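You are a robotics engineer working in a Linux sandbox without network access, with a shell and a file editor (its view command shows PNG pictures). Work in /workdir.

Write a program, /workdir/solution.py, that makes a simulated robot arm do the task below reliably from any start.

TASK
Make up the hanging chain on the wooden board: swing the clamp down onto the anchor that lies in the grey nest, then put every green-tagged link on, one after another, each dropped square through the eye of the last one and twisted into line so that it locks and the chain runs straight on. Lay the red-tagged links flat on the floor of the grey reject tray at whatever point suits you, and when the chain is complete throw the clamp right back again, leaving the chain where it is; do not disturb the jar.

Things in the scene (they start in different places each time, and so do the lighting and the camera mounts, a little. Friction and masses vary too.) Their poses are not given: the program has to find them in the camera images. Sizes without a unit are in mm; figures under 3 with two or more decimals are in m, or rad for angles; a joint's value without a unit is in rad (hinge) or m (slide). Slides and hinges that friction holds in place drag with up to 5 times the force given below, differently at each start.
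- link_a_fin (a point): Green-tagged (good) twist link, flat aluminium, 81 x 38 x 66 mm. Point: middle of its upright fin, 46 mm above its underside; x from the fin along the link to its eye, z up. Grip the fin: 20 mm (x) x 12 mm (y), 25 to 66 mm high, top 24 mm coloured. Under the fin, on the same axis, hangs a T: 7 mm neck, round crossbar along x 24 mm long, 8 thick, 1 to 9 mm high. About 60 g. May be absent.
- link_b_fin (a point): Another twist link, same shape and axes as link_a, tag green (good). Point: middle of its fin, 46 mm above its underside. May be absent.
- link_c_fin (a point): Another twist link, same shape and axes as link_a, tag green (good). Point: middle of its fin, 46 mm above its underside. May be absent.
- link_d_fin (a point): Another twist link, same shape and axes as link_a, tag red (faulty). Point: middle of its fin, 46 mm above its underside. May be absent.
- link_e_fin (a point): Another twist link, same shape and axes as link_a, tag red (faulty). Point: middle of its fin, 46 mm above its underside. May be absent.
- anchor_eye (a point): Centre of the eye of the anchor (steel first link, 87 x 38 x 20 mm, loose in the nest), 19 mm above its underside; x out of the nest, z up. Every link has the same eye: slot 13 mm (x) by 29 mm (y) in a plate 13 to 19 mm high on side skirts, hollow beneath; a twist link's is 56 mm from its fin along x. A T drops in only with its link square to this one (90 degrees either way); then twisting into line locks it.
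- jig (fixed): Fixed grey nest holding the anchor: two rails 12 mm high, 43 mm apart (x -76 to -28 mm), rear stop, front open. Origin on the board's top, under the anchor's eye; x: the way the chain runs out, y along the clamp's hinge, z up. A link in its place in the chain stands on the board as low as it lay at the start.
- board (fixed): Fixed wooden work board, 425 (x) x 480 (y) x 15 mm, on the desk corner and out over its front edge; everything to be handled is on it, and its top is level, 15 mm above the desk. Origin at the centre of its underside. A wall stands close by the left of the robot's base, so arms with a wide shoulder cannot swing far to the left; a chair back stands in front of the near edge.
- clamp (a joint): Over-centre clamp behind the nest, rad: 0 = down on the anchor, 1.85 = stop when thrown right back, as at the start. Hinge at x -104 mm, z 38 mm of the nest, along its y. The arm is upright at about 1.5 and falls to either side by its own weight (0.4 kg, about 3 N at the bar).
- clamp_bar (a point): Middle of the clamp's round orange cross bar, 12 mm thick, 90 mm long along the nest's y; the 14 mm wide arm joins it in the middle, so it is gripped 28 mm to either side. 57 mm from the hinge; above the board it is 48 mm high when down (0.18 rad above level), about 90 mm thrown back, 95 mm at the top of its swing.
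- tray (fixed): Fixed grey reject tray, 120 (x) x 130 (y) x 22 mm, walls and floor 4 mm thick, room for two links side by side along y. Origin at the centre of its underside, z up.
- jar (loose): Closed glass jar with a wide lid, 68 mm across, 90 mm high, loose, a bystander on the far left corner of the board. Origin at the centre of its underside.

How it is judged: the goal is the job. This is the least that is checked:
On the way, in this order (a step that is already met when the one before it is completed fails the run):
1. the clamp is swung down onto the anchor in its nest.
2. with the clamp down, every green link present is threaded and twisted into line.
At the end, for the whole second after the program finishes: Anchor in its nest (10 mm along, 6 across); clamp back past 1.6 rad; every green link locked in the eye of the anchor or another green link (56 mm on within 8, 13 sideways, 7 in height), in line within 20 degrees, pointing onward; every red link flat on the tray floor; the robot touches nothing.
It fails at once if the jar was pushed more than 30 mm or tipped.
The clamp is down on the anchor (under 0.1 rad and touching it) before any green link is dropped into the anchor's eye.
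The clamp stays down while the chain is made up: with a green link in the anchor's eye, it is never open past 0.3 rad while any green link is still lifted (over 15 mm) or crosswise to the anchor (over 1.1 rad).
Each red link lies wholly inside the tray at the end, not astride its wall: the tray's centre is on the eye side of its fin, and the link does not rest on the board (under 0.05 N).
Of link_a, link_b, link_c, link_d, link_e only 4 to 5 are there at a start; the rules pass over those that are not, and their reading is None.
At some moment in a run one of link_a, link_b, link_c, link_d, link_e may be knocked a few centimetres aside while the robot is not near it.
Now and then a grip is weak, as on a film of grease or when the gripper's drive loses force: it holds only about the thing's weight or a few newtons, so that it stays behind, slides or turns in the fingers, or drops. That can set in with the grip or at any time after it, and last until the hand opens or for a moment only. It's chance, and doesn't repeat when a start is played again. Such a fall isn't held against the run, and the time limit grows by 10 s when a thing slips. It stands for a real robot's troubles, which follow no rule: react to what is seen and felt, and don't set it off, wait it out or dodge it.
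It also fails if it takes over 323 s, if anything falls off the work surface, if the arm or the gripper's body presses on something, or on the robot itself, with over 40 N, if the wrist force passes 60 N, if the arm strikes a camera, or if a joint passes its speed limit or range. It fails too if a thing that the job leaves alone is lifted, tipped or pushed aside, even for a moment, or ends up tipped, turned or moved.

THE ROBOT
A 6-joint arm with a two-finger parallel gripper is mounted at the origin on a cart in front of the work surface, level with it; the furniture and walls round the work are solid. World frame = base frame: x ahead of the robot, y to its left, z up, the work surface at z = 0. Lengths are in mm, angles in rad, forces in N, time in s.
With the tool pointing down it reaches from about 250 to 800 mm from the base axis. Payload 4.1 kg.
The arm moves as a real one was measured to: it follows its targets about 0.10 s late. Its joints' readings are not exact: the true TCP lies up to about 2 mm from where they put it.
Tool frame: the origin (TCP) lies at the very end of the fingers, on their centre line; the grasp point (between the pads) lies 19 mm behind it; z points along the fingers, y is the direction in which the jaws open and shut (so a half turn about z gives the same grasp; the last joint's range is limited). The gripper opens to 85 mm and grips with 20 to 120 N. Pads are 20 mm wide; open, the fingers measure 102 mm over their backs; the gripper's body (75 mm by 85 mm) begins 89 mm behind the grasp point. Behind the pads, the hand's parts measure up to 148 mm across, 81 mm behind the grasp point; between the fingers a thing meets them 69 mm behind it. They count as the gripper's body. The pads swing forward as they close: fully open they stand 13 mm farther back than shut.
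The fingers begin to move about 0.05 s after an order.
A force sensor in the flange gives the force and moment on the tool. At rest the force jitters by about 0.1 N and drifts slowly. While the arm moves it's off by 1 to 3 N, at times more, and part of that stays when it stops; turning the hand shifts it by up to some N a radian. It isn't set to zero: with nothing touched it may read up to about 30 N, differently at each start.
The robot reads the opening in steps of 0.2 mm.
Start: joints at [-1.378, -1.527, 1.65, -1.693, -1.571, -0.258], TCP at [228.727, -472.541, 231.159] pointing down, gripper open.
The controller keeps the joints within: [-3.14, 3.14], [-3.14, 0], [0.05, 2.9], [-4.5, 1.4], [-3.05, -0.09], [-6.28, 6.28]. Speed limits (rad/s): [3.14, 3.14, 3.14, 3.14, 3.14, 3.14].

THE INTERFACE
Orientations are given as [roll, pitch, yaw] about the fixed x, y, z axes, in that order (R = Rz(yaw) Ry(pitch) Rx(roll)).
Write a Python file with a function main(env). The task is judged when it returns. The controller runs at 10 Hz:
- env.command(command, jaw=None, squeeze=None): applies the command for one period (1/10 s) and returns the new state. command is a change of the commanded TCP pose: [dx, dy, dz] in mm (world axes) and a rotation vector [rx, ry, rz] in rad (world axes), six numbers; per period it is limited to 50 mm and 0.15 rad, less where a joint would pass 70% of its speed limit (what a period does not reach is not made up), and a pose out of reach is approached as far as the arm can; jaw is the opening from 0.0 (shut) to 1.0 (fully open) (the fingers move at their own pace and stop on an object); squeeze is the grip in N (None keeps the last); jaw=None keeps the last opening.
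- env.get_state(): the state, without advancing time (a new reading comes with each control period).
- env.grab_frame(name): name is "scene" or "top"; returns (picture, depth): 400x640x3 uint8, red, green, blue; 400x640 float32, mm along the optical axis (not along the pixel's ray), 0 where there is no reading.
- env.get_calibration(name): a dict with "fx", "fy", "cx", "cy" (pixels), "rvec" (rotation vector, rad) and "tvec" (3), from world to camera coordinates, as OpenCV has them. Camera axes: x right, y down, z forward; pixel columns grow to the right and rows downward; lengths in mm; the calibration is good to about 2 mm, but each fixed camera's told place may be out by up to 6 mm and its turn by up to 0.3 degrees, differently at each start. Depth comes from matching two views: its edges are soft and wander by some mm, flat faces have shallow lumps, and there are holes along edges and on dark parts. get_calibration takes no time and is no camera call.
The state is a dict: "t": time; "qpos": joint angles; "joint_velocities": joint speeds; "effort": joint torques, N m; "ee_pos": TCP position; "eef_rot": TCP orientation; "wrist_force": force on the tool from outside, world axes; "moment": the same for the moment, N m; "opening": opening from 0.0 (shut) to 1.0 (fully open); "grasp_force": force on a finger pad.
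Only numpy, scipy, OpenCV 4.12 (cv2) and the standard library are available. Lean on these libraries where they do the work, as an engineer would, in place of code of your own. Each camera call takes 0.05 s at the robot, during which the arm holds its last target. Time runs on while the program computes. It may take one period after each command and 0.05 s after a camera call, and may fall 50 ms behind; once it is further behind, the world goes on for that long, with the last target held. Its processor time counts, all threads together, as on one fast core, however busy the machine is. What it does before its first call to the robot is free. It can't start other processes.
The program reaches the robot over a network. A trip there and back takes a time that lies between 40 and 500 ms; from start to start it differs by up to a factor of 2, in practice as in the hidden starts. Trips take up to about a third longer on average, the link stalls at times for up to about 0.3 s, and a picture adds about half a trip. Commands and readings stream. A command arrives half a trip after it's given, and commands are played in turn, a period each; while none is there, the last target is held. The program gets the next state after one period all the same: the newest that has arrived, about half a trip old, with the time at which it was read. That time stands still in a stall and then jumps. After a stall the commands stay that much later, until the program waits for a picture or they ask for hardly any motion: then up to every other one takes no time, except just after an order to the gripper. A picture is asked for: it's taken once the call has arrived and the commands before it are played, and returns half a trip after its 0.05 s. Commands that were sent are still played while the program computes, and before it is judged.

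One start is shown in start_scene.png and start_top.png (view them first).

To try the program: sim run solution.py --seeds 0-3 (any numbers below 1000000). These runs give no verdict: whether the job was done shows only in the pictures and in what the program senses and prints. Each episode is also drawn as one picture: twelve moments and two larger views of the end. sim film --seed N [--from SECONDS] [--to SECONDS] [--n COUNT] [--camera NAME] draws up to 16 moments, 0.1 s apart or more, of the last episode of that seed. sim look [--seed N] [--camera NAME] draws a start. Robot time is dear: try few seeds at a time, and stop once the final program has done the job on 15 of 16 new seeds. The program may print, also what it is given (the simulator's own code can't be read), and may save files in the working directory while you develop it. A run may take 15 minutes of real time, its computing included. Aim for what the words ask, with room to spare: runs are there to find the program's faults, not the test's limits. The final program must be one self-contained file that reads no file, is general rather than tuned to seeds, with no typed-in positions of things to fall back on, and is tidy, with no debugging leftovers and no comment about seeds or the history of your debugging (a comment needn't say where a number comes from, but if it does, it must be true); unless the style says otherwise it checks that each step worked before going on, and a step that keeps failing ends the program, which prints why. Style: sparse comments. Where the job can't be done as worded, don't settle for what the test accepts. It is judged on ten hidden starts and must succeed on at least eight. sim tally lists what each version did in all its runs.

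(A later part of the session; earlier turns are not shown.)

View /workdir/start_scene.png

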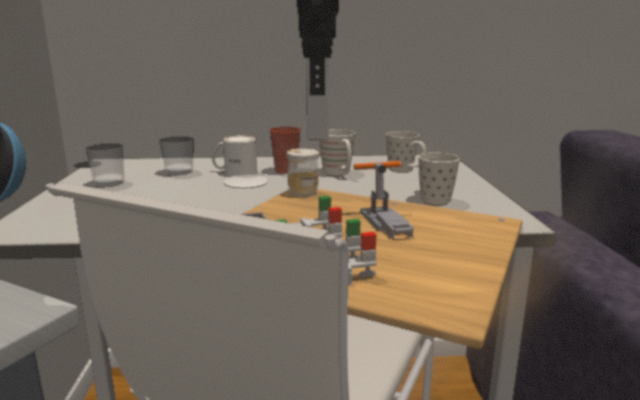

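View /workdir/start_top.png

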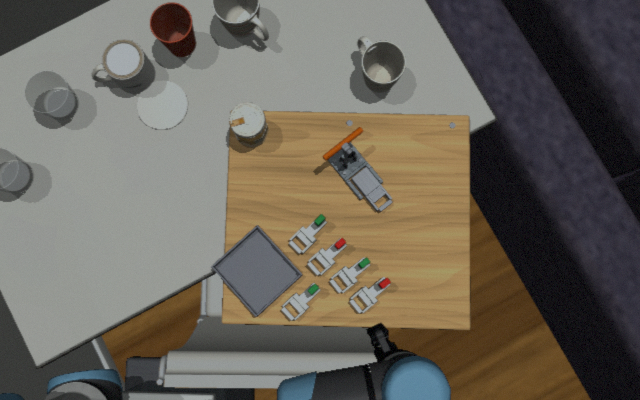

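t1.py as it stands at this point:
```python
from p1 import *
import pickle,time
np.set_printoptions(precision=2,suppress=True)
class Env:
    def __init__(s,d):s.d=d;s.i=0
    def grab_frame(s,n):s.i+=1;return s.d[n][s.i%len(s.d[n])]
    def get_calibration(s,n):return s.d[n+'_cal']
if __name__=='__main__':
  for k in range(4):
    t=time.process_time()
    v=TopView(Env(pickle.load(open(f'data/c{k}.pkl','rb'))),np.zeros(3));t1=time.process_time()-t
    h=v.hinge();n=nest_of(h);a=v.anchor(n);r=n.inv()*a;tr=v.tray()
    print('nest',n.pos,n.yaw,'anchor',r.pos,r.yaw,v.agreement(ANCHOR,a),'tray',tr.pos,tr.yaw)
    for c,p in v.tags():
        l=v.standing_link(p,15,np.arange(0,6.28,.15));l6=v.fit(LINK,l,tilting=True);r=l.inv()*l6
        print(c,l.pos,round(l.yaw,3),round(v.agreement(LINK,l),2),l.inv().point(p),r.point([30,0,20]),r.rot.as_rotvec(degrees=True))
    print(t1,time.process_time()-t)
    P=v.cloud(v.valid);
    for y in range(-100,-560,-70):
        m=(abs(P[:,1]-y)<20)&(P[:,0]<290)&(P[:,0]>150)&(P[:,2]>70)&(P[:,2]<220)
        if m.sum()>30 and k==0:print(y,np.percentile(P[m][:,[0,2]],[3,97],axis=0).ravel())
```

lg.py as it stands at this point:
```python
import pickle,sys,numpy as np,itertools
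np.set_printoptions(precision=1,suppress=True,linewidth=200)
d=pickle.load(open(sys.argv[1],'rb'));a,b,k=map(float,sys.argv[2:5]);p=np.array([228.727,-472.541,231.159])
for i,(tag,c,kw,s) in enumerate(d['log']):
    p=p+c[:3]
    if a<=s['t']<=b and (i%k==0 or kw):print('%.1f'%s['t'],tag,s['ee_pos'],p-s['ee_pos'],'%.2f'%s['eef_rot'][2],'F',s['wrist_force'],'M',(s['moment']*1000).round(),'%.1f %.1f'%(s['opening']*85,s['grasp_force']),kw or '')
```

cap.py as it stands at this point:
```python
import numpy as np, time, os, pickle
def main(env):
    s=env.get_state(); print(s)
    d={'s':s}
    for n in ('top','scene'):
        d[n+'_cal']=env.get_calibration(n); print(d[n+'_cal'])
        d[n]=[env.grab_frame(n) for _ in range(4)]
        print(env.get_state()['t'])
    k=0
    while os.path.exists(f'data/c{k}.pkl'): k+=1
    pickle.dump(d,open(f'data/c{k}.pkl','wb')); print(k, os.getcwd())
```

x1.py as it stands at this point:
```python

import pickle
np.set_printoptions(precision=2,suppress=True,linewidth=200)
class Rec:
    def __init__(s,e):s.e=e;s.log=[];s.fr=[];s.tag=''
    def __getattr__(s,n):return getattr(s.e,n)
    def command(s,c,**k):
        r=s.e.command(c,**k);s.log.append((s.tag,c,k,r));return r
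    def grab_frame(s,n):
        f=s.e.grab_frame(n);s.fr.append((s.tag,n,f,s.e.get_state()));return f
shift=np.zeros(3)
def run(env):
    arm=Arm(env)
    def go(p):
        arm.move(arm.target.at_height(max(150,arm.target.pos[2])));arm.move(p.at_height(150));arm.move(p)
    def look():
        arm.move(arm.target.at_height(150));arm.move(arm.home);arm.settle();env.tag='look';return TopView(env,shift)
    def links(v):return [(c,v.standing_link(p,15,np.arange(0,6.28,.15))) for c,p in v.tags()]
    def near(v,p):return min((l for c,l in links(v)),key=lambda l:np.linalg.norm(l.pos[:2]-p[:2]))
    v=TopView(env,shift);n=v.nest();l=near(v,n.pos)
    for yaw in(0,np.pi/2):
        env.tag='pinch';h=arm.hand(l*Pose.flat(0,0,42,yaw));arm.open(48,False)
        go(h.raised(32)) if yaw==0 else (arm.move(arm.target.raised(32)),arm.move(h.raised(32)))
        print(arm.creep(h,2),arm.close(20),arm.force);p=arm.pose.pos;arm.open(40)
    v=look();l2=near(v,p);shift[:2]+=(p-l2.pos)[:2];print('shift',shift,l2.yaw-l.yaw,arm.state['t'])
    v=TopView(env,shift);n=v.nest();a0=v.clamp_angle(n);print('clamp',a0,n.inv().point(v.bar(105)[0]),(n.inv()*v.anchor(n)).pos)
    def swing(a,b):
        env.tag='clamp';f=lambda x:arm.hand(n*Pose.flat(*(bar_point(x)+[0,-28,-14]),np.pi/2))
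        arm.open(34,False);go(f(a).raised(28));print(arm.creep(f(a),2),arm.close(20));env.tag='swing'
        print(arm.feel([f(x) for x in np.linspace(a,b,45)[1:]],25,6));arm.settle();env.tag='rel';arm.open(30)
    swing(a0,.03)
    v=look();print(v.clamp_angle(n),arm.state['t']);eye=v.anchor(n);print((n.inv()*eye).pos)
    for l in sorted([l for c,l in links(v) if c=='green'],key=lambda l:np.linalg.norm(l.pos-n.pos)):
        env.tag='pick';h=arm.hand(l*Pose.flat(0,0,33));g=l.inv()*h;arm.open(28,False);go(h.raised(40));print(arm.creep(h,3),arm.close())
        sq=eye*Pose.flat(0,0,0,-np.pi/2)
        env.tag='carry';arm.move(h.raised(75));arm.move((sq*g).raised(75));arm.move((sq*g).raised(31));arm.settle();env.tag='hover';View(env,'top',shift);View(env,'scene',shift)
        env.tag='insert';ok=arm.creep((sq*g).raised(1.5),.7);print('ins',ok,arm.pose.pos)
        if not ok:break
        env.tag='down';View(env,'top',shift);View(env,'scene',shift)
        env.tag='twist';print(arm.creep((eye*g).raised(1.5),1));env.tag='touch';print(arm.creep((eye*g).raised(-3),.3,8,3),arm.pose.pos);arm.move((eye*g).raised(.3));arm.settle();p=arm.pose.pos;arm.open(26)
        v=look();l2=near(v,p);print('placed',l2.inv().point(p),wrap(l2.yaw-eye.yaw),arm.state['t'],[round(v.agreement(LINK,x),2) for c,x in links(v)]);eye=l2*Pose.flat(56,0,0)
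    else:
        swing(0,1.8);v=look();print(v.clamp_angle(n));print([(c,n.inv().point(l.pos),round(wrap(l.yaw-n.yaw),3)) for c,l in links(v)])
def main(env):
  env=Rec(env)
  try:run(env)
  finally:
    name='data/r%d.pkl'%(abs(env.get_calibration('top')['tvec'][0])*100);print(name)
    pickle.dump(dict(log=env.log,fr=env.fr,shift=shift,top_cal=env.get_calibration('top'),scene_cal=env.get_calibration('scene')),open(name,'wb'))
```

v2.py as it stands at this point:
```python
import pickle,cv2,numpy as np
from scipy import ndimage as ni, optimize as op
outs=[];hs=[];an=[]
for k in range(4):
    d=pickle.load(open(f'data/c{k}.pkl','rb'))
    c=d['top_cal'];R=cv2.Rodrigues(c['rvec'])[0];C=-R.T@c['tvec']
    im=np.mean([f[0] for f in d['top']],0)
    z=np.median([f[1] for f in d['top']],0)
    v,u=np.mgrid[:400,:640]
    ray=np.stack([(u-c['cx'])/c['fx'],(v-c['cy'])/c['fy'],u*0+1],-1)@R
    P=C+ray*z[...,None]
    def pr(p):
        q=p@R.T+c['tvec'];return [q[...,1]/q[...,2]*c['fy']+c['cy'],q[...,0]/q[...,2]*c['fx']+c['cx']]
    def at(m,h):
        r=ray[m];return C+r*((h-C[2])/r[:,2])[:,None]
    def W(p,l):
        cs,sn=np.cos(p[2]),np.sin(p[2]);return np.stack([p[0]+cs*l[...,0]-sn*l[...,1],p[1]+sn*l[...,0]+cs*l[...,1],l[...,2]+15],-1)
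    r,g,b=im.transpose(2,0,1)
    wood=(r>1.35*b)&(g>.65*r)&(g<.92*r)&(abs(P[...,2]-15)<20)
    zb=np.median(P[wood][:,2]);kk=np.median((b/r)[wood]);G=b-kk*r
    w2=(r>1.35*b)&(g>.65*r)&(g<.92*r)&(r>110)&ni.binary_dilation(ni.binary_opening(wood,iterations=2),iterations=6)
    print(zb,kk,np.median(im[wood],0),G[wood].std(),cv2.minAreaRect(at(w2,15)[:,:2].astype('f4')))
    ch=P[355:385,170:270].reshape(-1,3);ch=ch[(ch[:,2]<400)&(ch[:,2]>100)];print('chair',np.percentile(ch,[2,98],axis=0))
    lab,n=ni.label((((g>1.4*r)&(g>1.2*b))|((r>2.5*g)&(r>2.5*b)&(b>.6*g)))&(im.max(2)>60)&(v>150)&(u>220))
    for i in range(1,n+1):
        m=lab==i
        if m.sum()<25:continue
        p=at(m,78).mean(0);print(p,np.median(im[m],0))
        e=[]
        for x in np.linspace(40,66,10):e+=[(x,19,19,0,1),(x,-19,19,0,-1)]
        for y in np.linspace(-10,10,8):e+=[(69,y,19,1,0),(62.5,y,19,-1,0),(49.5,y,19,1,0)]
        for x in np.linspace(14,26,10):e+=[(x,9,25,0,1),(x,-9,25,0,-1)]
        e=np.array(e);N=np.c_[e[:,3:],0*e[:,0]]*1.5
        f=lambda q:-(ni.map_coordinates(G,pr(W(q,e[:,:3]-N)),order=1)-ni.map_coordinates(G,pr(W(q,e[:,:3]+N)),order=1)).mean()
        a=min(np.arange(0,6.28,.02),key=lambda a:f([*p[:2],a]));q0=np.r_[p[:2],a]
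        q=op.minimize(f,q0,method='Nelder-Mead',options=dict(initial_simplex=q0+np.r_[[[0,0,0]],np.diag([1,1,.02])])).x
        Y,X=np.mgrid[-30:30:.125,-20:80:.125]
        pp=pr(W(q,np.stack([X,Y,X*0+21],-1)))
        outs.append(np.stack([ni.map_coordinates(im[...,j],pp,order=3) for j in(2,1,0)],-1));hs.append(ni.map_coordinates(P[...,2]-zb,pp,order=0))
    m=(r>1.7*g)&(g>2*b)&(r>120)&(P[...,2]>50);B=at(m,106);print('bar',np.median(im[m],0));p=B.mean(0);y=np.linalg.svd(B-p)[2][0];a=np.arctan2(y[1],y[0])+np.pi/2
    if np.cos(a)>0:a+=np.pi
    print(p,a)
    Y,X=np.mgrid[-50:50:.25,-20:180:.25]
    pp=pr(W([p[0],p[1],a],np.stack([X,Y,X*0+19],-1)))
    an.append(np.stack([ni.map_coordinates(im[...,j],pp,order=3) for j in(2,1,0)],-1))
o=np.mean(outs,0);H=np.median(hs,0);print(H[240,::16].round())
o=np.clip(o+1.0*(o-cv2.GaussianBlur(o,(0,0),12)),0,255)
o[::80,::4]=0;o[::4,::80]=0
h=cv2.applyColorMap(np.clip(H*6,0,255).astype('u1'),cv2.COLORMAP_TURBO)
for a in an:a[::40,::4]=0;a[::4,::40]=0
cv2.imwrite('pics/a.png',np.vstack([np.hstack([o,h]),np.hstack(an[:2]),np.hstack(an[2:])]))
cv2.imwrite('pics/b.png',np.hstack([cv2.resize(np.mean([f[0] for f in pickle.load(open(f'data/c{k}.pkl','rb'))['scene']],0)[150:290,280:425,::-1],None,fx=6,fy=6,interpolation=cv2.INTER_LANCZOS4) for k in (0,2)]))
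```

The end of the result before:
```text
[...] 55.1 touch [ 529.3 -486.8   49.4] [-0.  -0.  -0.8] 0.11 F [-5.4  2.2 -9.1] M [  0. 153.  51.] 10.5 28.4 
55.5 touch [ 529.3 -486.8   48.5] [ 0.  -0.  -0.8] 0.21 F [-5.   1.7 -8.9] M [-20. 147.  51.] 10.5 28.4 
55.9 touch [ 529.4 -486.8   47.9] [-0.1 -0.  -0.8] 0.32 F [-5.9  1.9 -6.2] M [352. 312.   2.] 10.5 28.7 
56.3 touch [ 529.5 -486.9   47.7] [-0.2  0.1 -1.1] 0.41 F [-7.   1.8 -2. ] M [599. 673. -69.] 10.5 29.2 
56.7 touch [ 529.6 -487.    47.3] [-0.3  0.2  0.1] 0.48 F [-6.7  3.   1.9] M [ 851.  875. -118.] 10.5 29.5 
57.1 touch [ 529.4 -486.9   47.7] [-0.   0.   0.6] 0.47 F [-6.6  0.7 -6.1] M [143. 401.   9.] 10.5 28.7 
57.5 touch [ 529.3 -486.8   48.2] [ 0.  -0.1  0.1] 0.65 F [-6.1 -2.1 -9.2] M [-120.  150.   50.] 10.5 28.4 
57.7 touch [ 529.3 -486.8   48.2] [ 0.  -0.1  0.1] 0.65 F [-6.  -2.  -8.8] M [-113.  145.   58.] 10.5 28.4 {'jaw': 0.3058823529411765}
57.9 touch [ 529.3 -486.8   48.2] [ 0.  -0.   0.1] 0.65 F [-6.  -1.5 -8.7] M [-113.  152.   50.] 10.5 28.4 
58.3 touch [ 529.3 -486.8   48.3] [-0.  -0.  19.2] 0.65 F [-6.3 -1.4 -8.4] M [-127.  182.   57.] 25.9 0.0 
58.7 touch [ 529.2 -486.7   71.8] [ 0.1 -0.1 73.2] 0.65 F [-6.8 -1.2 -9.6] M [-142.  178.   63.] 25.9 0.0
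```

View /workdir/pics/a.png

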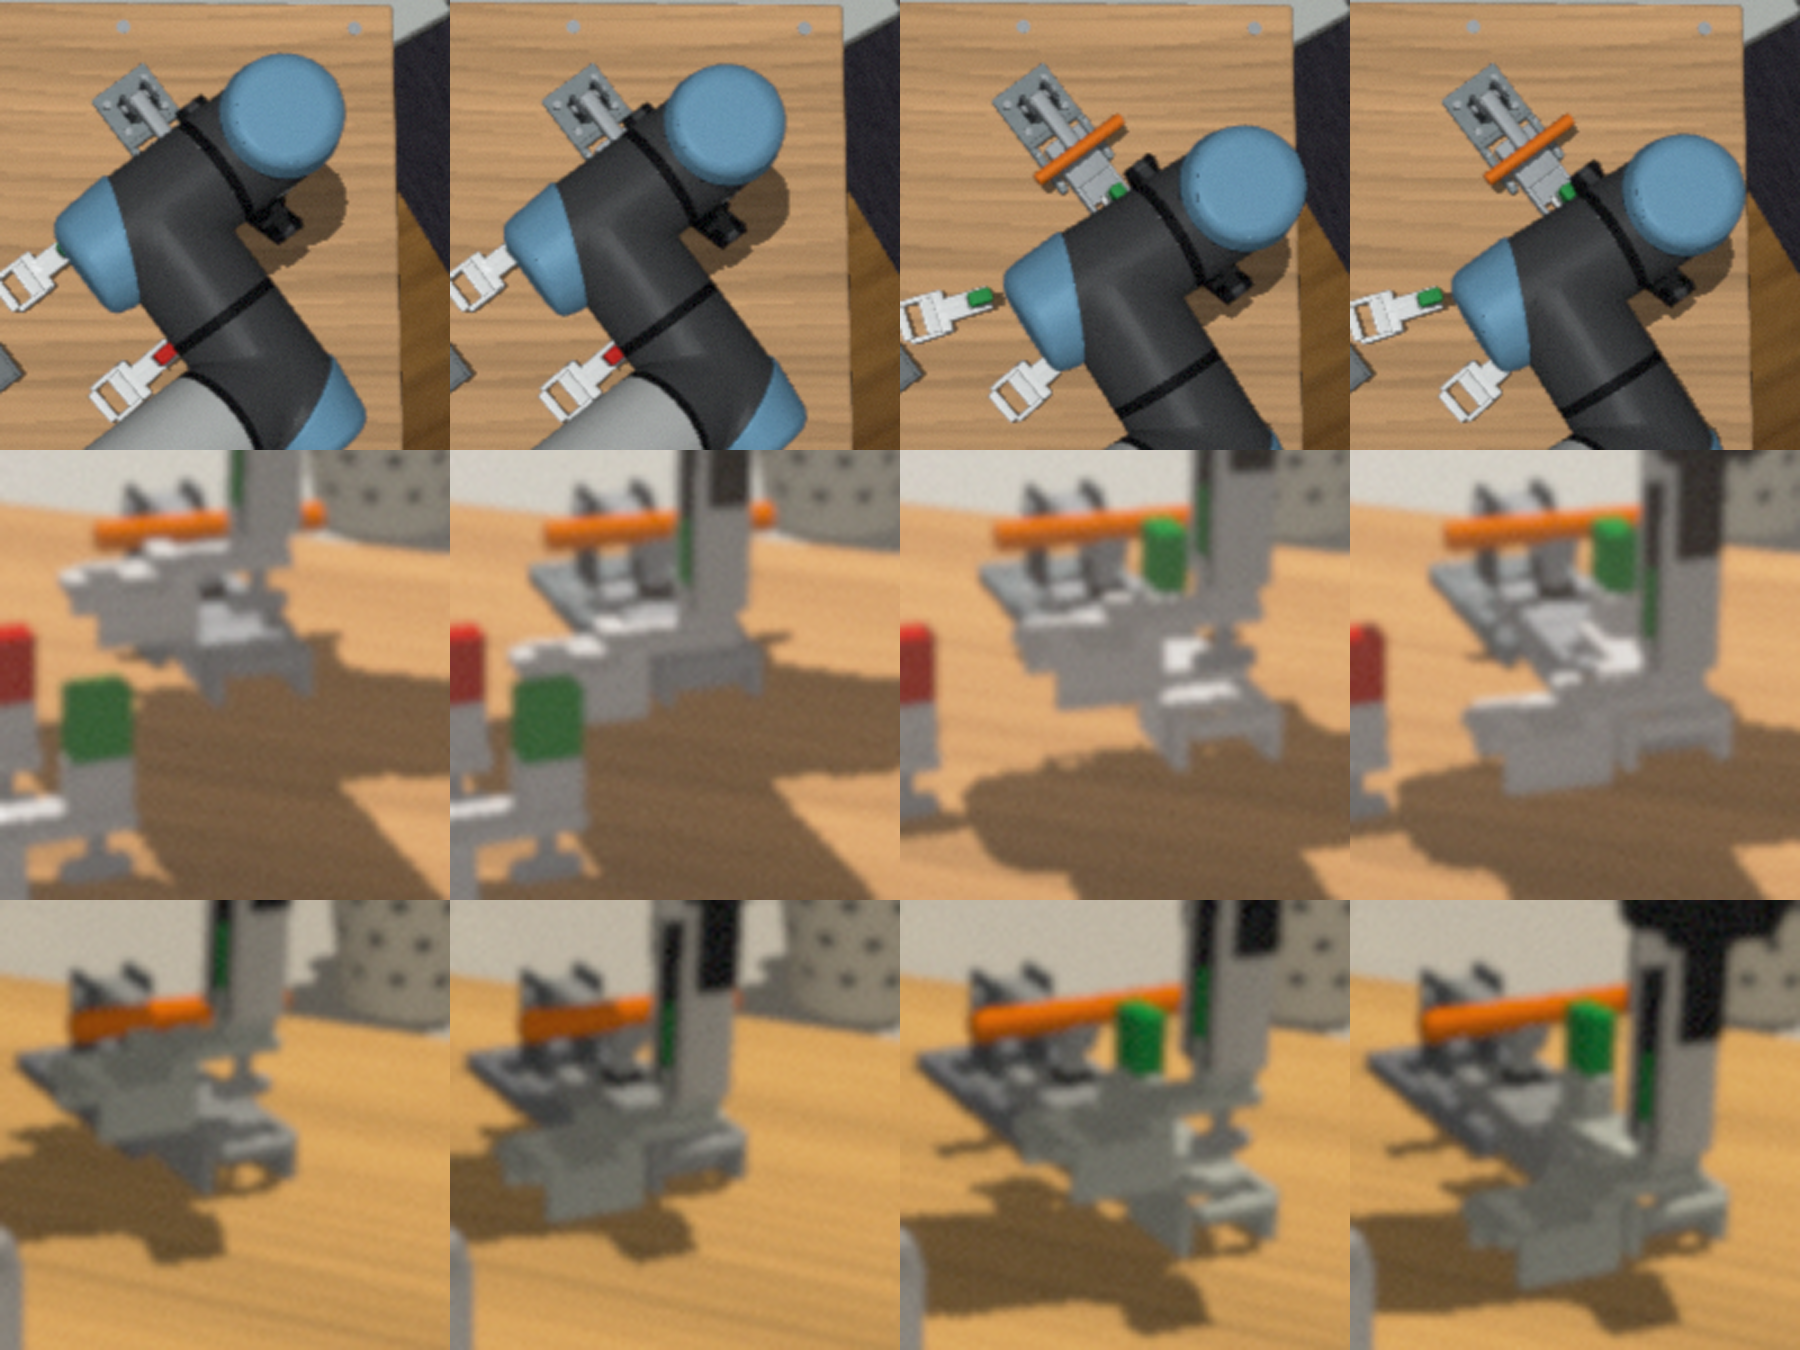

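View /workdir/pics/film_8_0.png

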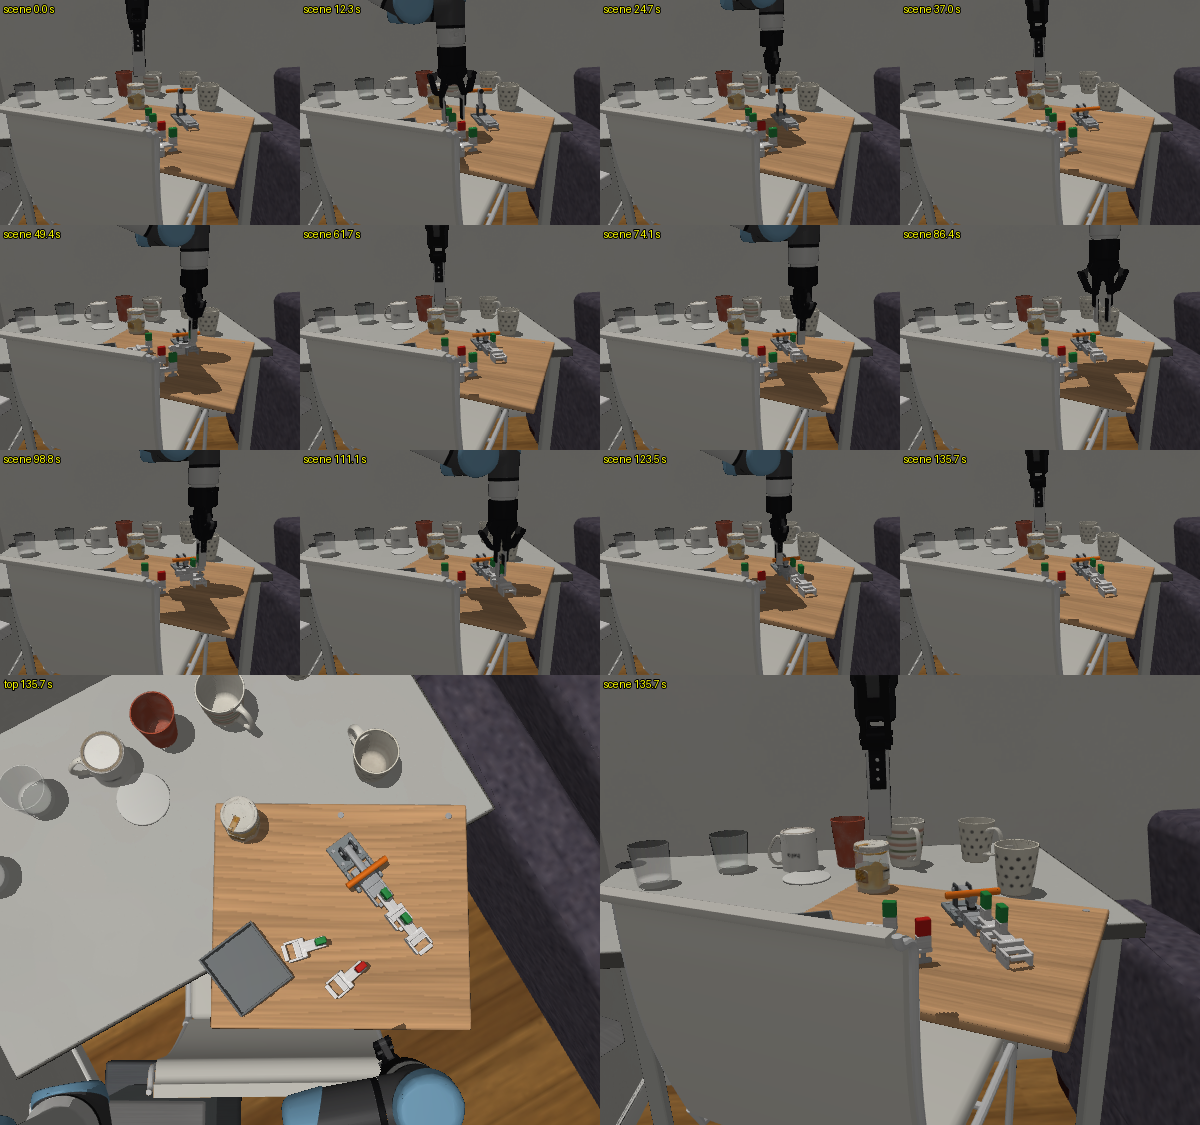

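```bash
cd /workdir; cat > t2.py <<'E'
from t1 import *
rng=np.random.default_rng(0)
for k in range(4):
    v=TopView(Env(pickle.load(open(f'data/c{k}.pkl','rb'))),np.zeros(3))
    n=v.nest();a=v.anchor(n);l=v.standing_link(v.tags()[0][1],15,np.arange(0,6.28,.15))
    for nm,sh,p,sp in(('nest',NEST,n,(-115,-18)),('anch',ANCHOR,a,(-24,30)),('link',LINK,l,(18,90))):
        print(nm,[(p.inv()*v.fit(sh,p*Pose.flat(dx,dy,0,da),sp)).pos[:2] for dx,dy,da in((-3,1,.02),(3,-1,-.02),(-1,-2,0),(0,0,0))])
E
OPENBLAS_NUM_THREADS=1 python3 t2.py
python3 - <<'E'
s=open('x1.py').read()
a=s.index("    v=TopView(env,shift);n=v.nest();a0");b=s.index('def main')
s=s[:a]+'''    v=TopView(env,shift);n=v.nest();l=near(v,p);print('cal at',n.inv().point(l.pos))
    for x,y,yaw in((None,0,0),(60,0,-1.57),(60,0,0),(160,0,0),(40,90,0),(60,0,1.57)):
        h=arm.hand(l*Pose.flat(0,0,33));g=l.inv()*h;arm.open(28,False);go(h.raised(40));arm.move(h);arm.settle();arm.close()
        d=l if x is None else n*Pose.flat(x,y,0,yaw)
        arm.move(h.raised(75));arm.move((d*g).raised(75));arm.move((d*g).raised(.3));arm.settle();p=arm.pose.pos;arm.open(26)
        l=near(look(),p);print(x,y,yaw,'res in nest axes',n.rot.inv().apply(p-l.pos)[:2],round(wrap(d.yaw-l.yaw),3))
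'''+s[b:]
open('x2.py','w').write(s.replace("data/r%d","data/m%d"))
E
cat p1.py p2.py x2.py > e2.py; sim run e2.py --seeds 0-1
```

```text
nest [array([-0.48,  0.13]), array([0.05, 0.05]), array([-0.5 ,  0.08]), array([0.04, 0.06])]
anch [array([-0.  ,  0.02]), array([-0.02, -0.01]), array([-0., -0.]), array([0., 0.])]
link [array([-0.01,  0.01]), array([ 0.  , -0.04]), array([0.02, 0.02]), array([0., 0.])]
nest [array([-1.92, -0.01]), array([ 3.97, -0.2 ]), array([-1.83,  0.18]), array([-0.,  0.])]
anch [array([ 0., -0.]), array([-0.05, -0.03]), array([ 0.02, -0.04]), array([0., 0.])]
link [array([-0.11, -0.12]), array([-0.07, -0.06]), array([-0.03, -0.08]), array([ 0.  , -0.06])]
nest [array([-1.46,  0.37]), array([-0.08,  0.2 ]), array([0.18, 0.35]), array([0.17, 0.32])]
anch [array([0.04, 0.07]), array([0.08, 0.05]), array([0.07, 0.04]), array([0., 0.])]
link [array([-0.01, -0.14]), array([-0.01,  0.02]), array([ 0.  , -0.05]), array([0., 0.])]
nest [array([-0.18,  0.02]), array([ 3.07, -0.4 ]), array([1.66, 0.04]), array([0., 0.])]
anch [array([-0.01, -0.02]), array([ 0.01, -0.03]), array([-0.01,  0.  ]), array([0., 0.])]
link [array([-0.  ,  0.07]), array([0.03, 0.12]), array([0.02, 0.03]), array([0., 0.])]
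seed 0: ran (92.01 s, 3.31 s of it while the program computed)
  peaks (forces smoothed over 0.04 s; joint_speed as a share of its limit): {'wrist_N': 11.97, 'joint_speed': 0.55}
  printed:
    True 10.497599531615926 [ 0.54  5.71 -7.85]
    True 18.618384074941453 [ 7.13  0.49 -4.76]
    shift [-2.8 -1.1  0. ] -0.0017490066894807477 16.3833
    cal at [  12.9  -121.45    0.  ]
    None 0 0 res in nest axes [ 0.05 -0.06] 0.006
    60 0 -1.57 res in nest axes [0.28 0.05] 0.005
    60 0 0 res in nest axes [-0.96 -1.07] -0.005
    160 0 0 res in nest axes [ 0.69 -1.07] 0.003
    40 90 0 res in nest axes [ 0.18 -1.28] -0.001
    60 0 1.57 res in nest axes [ 0.45 -1.41] 0.005
    data/m33459.pkl
seed 1: ran (86.11 s, 3.26 s of it while the program computed)
  peaks (forces smoothed over 0.04 s; joint_speed as a share of its limit): {'wrist_N': 8.72, 'joint_speed': 0.54}
  printed:
    True 10.29953161592506 [ 1.17 -3.79 -1.08]
    True 18.618384074941453 [ -0.13 -10.51   1.01]
    shift [ 3.3  -6.52  0.  ] 0.00632524753657826 15.7583
    cal at [   2.06 -121.09    0.  ]
    None 0 0 res in nest axes [-0.16 -0.  ] 0.005
    60 0 -1.57 res in nest axes [18.61 39.22] -0.184
    60 0 0 res in nest axes [1.98 1.21] -0.006
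    160 0 0 res in nest axes [0.74 1.06] -0.005
    40 90 0 res in nest axes [0.06 1.34] -0.005
    60 0 1.57 res in nest axes [0.96 0.21] 0.004
    data/m34113.pkl
seed 0 drawn, picture: /workdir/pics/film_10_0.png
seed 1 drawn, picture: /workdir/pics/film_10_1.png
2 run
```

```bash
cd /workdir; python3 lg.py data/m34113.pkl 31.5 36 1; sim film --seed 1 --from 32.6 --to 34.9 --n 16 --camera scene
```

```text
31.5 look [ 433.9 -390.3   79.6] [ 0.  -0.  43.4] -0.89 F [ 1.7 -3.4 -3.7] M [-4.  2. -6.] 10.5 28.3 
31.6 look [ 434.1 -390.5   99.5] [ 1.7 -4.6 23.5] -0.89 F [ 2.4 -3.9 -2.6] M [-6. -4.  6.] 10.5 28.4 
31.7 look [ 434.1 -390.6  113.2] [  7.  -18.1   9.9] -0.89 F [ 0.9 -4.5 -0.9] M [-7.  0.  3.] 10.5 28.4 
31.8 look [ 434.2 -390.9  121.1] [ 14.8 -38.1   1.9] -0.89 F [ 0.9 -3.4 -1.5] M [ 87.  41. -10.] 10.5 28.4 
31.9 look [ 435.8 -394.9  122.9] [ 22.4 -58.1   0.1] -0.88 F [ 1.1 -2.2 -2.7] M [192.  75.   1.] 10.5 28.4 
32.0 look [ 439.8 -405.1  123.2] [ 27.7 -71.8  -0.2] -0.87 F [ 0.8 -2.9 -3.2] M [179.  68.  -5.] 10.5 28.4 
32.1 look [ 446.8 -423.1  123.3] [ 28.6 -74.1  -0.3] -0.85 F [ 1.4 -3.4 -3.2] M [112.  33.  -3.] 10.5 28.4 
32.2 look [ 454.  -441.7  123.3] [ 26.6 -69.   -0.3] -0.83 F [ 1.1 -3.7 -2.4] M [24.  4.  4.] 10.5 28.4 
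32.3 look [ 464.7 -469.3  123.2] [ 17.8 -46.2  -0.2] -0.80 F [ 1.3 -4.  -3. ] M [-69. -30.  -9.] 10.5 28.4 
32.4 look [ 471.6 -487.2  123.1] [ 10.9 -28.3  -5.1] -0.79 F [ 2.3 -3.4 -2.8] M [-137.  -69.    7.] 10.5 28.4 
32.5 look [ 478.3 -504.9  122.9] [  4.2 -10.6 -18.5] -0.77 F [ 2.6 -5.  -2.7] M [-217.  -86.    7.] 10.5 28.4 
32.6 look [ 481.4 -513.1  122.6] [  1.1  -2.4 -36.9] -0.76 F [ 1.8 -4.3 -2.1] M [-148.  -57.   -8.] 10.5 28.4 
32.7 look [ 482.4 -515.4  118.9] [  0.1  -0.1 -51.9] -0.76 F [ 1.8 -3.7 -0.8] M [-25. -10.  -8.] 10.5 28.4 
32.8 look [ 482.6 -515.7  111.5] [ -0.1   0.2 -58.2] -0.76 F [ 2.  -2.9 -1.7] M [5. 5. 1.] 10.5 28.4 
32.9 look [ 482.6 -515.7   89.8] [ -0.1   0.2 -41.5] -0.75 F [ 1.6 -3.2 -1.5] M [-2. -6. -7.] 10.5 28.4 
33.0 look [ 482.6 -515.6   75.9] [ -0.1   0.1 -27.6] -0.75 F [ 0.8 -3.  -2.2] M [-13. -10. -12.] 10.5 28.4 
33.1 look [ 482.4 -515.3   56.9] [ 0.1 -0.2 -8.6] -0.75 F [ 2.  -4.1 -4.2] M [-0. -1. -5.] 10.5 28.4 
33.2 look [ 482.3 -515.3   49.8] [ 0.2 -0.2 -1.5] -0.75 F [ 1.8 -3.7 -3.1] M [-13. -16.  -1.] 10.5 28.4 
33.3 look [ 482.4 -515.3   48.2] [ 0.1 -0.1  0.1] -0.75 F [ 2.1 -3.5 -2. ] M [ 8. -3. -8.] 10.5 28.4 
33.4 look [ 482.5 -515.4   48.2] [ 0.  -0.1  0.1] -0.75 F [ 1.8 -3.4 -2. ] M [53. 28.  3.] 10.5 28.4 
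33.5 look [ 482.5 -515.5   48.3] [ 0. -0.  0.] -0.75 F [ 1.7 -3.4 -2.5] M [30. 20. -5.] 10.5 28.4 
33.6 look [ 482.5 -515.4   48.2] [ 0.  -0.1  0.1] -0.75 F [ 1.9 -3.7 -2.2] M [31. 12. -1.] 10.5 28.4 {'jaw': 0.3058823529411765}
33.7 look [ 482.5 -515.4   48.2] [ 0.  -0.   0.1] -0.75 F [ 2.2 -3.5 -1.9] M [29. 18. -4.] 10.5 28.4 
33.8 look [ 482.5 -515.4   48.2] [ 0.  -0.   0.1] -0.75 F [ 2.  -3.5 -2.4] M [-19. -27.   5.] 11.1 18.4 
33.9 look [ 482.5 -515.5   48.3] [0. 0. 0.] -0.75 F [ 1.8 -3.6 -1.7] M [10. 11. -9.] 24.0 0.0 
34.0 look [ 482.5 -515.5   48.3] [0. 0. 5.] -0.75 F [ 2.3 -3.5 -2.3] M [ 5. 13. -6.] 25.9 0.0 
34.1 look [ 482.5 -515.5   48.3] [-0.   0.  19.1] -0.75 F [ 1.9 -3.9 -2. ] M [11.  6. -6.] 25.9 0.0 
34.2 look [ 482.4 -515.4   48.6] [ 0.1 -0.1 39.3] -0.75 F [ 1.8 -4.  -2.6] M [ 3. 15. -3.] 25.9 0.0 
34.3 look [ 482.4 -515.4   51.2] [ 0.1 -0.1 59.3] -0.75 F [ 1.5 -4.3 -3.2] M [-3. -1. -7.] 25.9 0.0 
34.4 look [ 482.3 -515.3   56.8] [ 0.2 -0.2 74.1] -0.75 F [ 1.4 -4.1 -3.1] M [16.  9. -4.] 25.9 0.0 
34.5 look [ 482.5 -515.4   83.3] [-0.  -0.  61.7] -0.75 F [ 2.3 -3.  -2.5] M [18. 13. -2.] 25.9 0.0 
34.6 look [ 482.5 -515.6  101.4] [-0.1  0.1 48.6] -0.75 F [ 2.  -3.4 -1.3] M [13. 11.  7.] 25.9 0.0 
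34.7 look [ 482.6 -515.7  122.6] [-3.3  0.8 28.5] -0.75 F [ 1.9 -4.  -2. ] M [20. 24. -8.] 25.9 0.0 
34.8 look [ 482.6 -515.8  140.2] [-12.7   2.4  13.8] -0.75 F [ 2.1 -3.7 -1.5] M [27. 12.  1.] 25.9 0.0 
34.9 look [ 482.5 -515.7  148.2] [-27.7   4.9  10.6] -0.76 F [ 2.6 -3.9 -1.8] M [ 18. -48.  -6.] 25.9 0.0 
35.0 look [ 479.5 -515.   150.8] [-44.8   7.6  14.5] -0.76 F [ 2.9 -4.1 -2.5] M [   0. -123.   10.] 25.9 0.0 
35.1 look [ 473.2 -513.9  152.9] [-62.5  10.5  20.1] -0.77 F [ 3.4 -4.2 -2.1] M [  -8. -127.    8.] 25.9 0.0 
35.2 look [ 462.8 -512.1  156.2] [-79.   13.3  25.4] -0.78 F [ 2.7 -4.3 -2.8] M [  2. -80.   6.] 25.9 0.0 
35.3 look [ 438.8 -508.2  163.9] [-83.2  14.2  26.7] -0.82 F [ 2.7 -4.5 -2.6] M [  5. -87.   3.] 25.9 0.0 
35.4 look [ 417.8 -504.7  170.7] [-90.4  15.5  28.9] -0.85 F [ 3.6 -3.3 -1.3] M [  6. -62.   6.] 25.9 0.0 
35.5 look [ 396.4 -501.2  177.7] [-95.8  16.5  30.5] -0.88 F [ 2.8 -5.1 -1.5] M [ 11. -40.  -0.] 25.9 0.0 
35.6 look [ 364.2 -495.8  188. ] [-87.7  15.2  27.9] -0.92 F [ 1.9 -4.6 -1.8] M [ 17. -14.   3.] 25.9 0.0 
35.7 look [ 336.1 -491.1  197. ] [-79.6  13.9  25.3] -0.97 F [ 1.1 -4.9 -2. ] M [26. 27. -8.] 25.9 0.0 
35.8 look [ 308.9 -486.5  205.7] [-67.6  11.8  21.4] -1.00 F [ 1.4 -3.4 -2.3] M [40. 60.  1.] 25.9 0.0 
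35.9 look [ 284.2 -482.3  213.6] [-52.3   9.2  16.5] -1.04 F [ 0.2 -3.8 -0.8] M [24. 84. -3.] 25.9 0.0 
picture: /workdir/pics/part_1_1.png
```

View /workdir/pics/part_1_1.png

```bash
cd /workdir; cat > fr.py <<'E'
import pickle,cv2,numpy as np,sys
T=[];last=-9
for tag,n,fr,s in pickle.load(open(sys.argv[1],'rb'))['fr']:
    if s['t']-last>1.5:
        im=cv2.resize(fr[0][95:345,215:465,::-1] if n=='top' else fr[0][170:320,320:470,::-1],(400,400),interpolation=cv2.INTER_CUBIC)
        T.append(cv2.putText(im,'%.0f'%s['t'],(330,25),0,.8,(0,0,0),2));last=s['t']
T=T[int(sys.argv[2]) if len(sys.argv)>2 else 0:][:16]
while len(T)%4:T.append(T[0]*0)
cv2.imwrite('pics/a.png',np.vstack([np.hstack(T[i:i+4]) for i in range(0,len(T),4)]))
E
python3 fr.py data/m34113.pkl
```

View /workdir/pics/a.png

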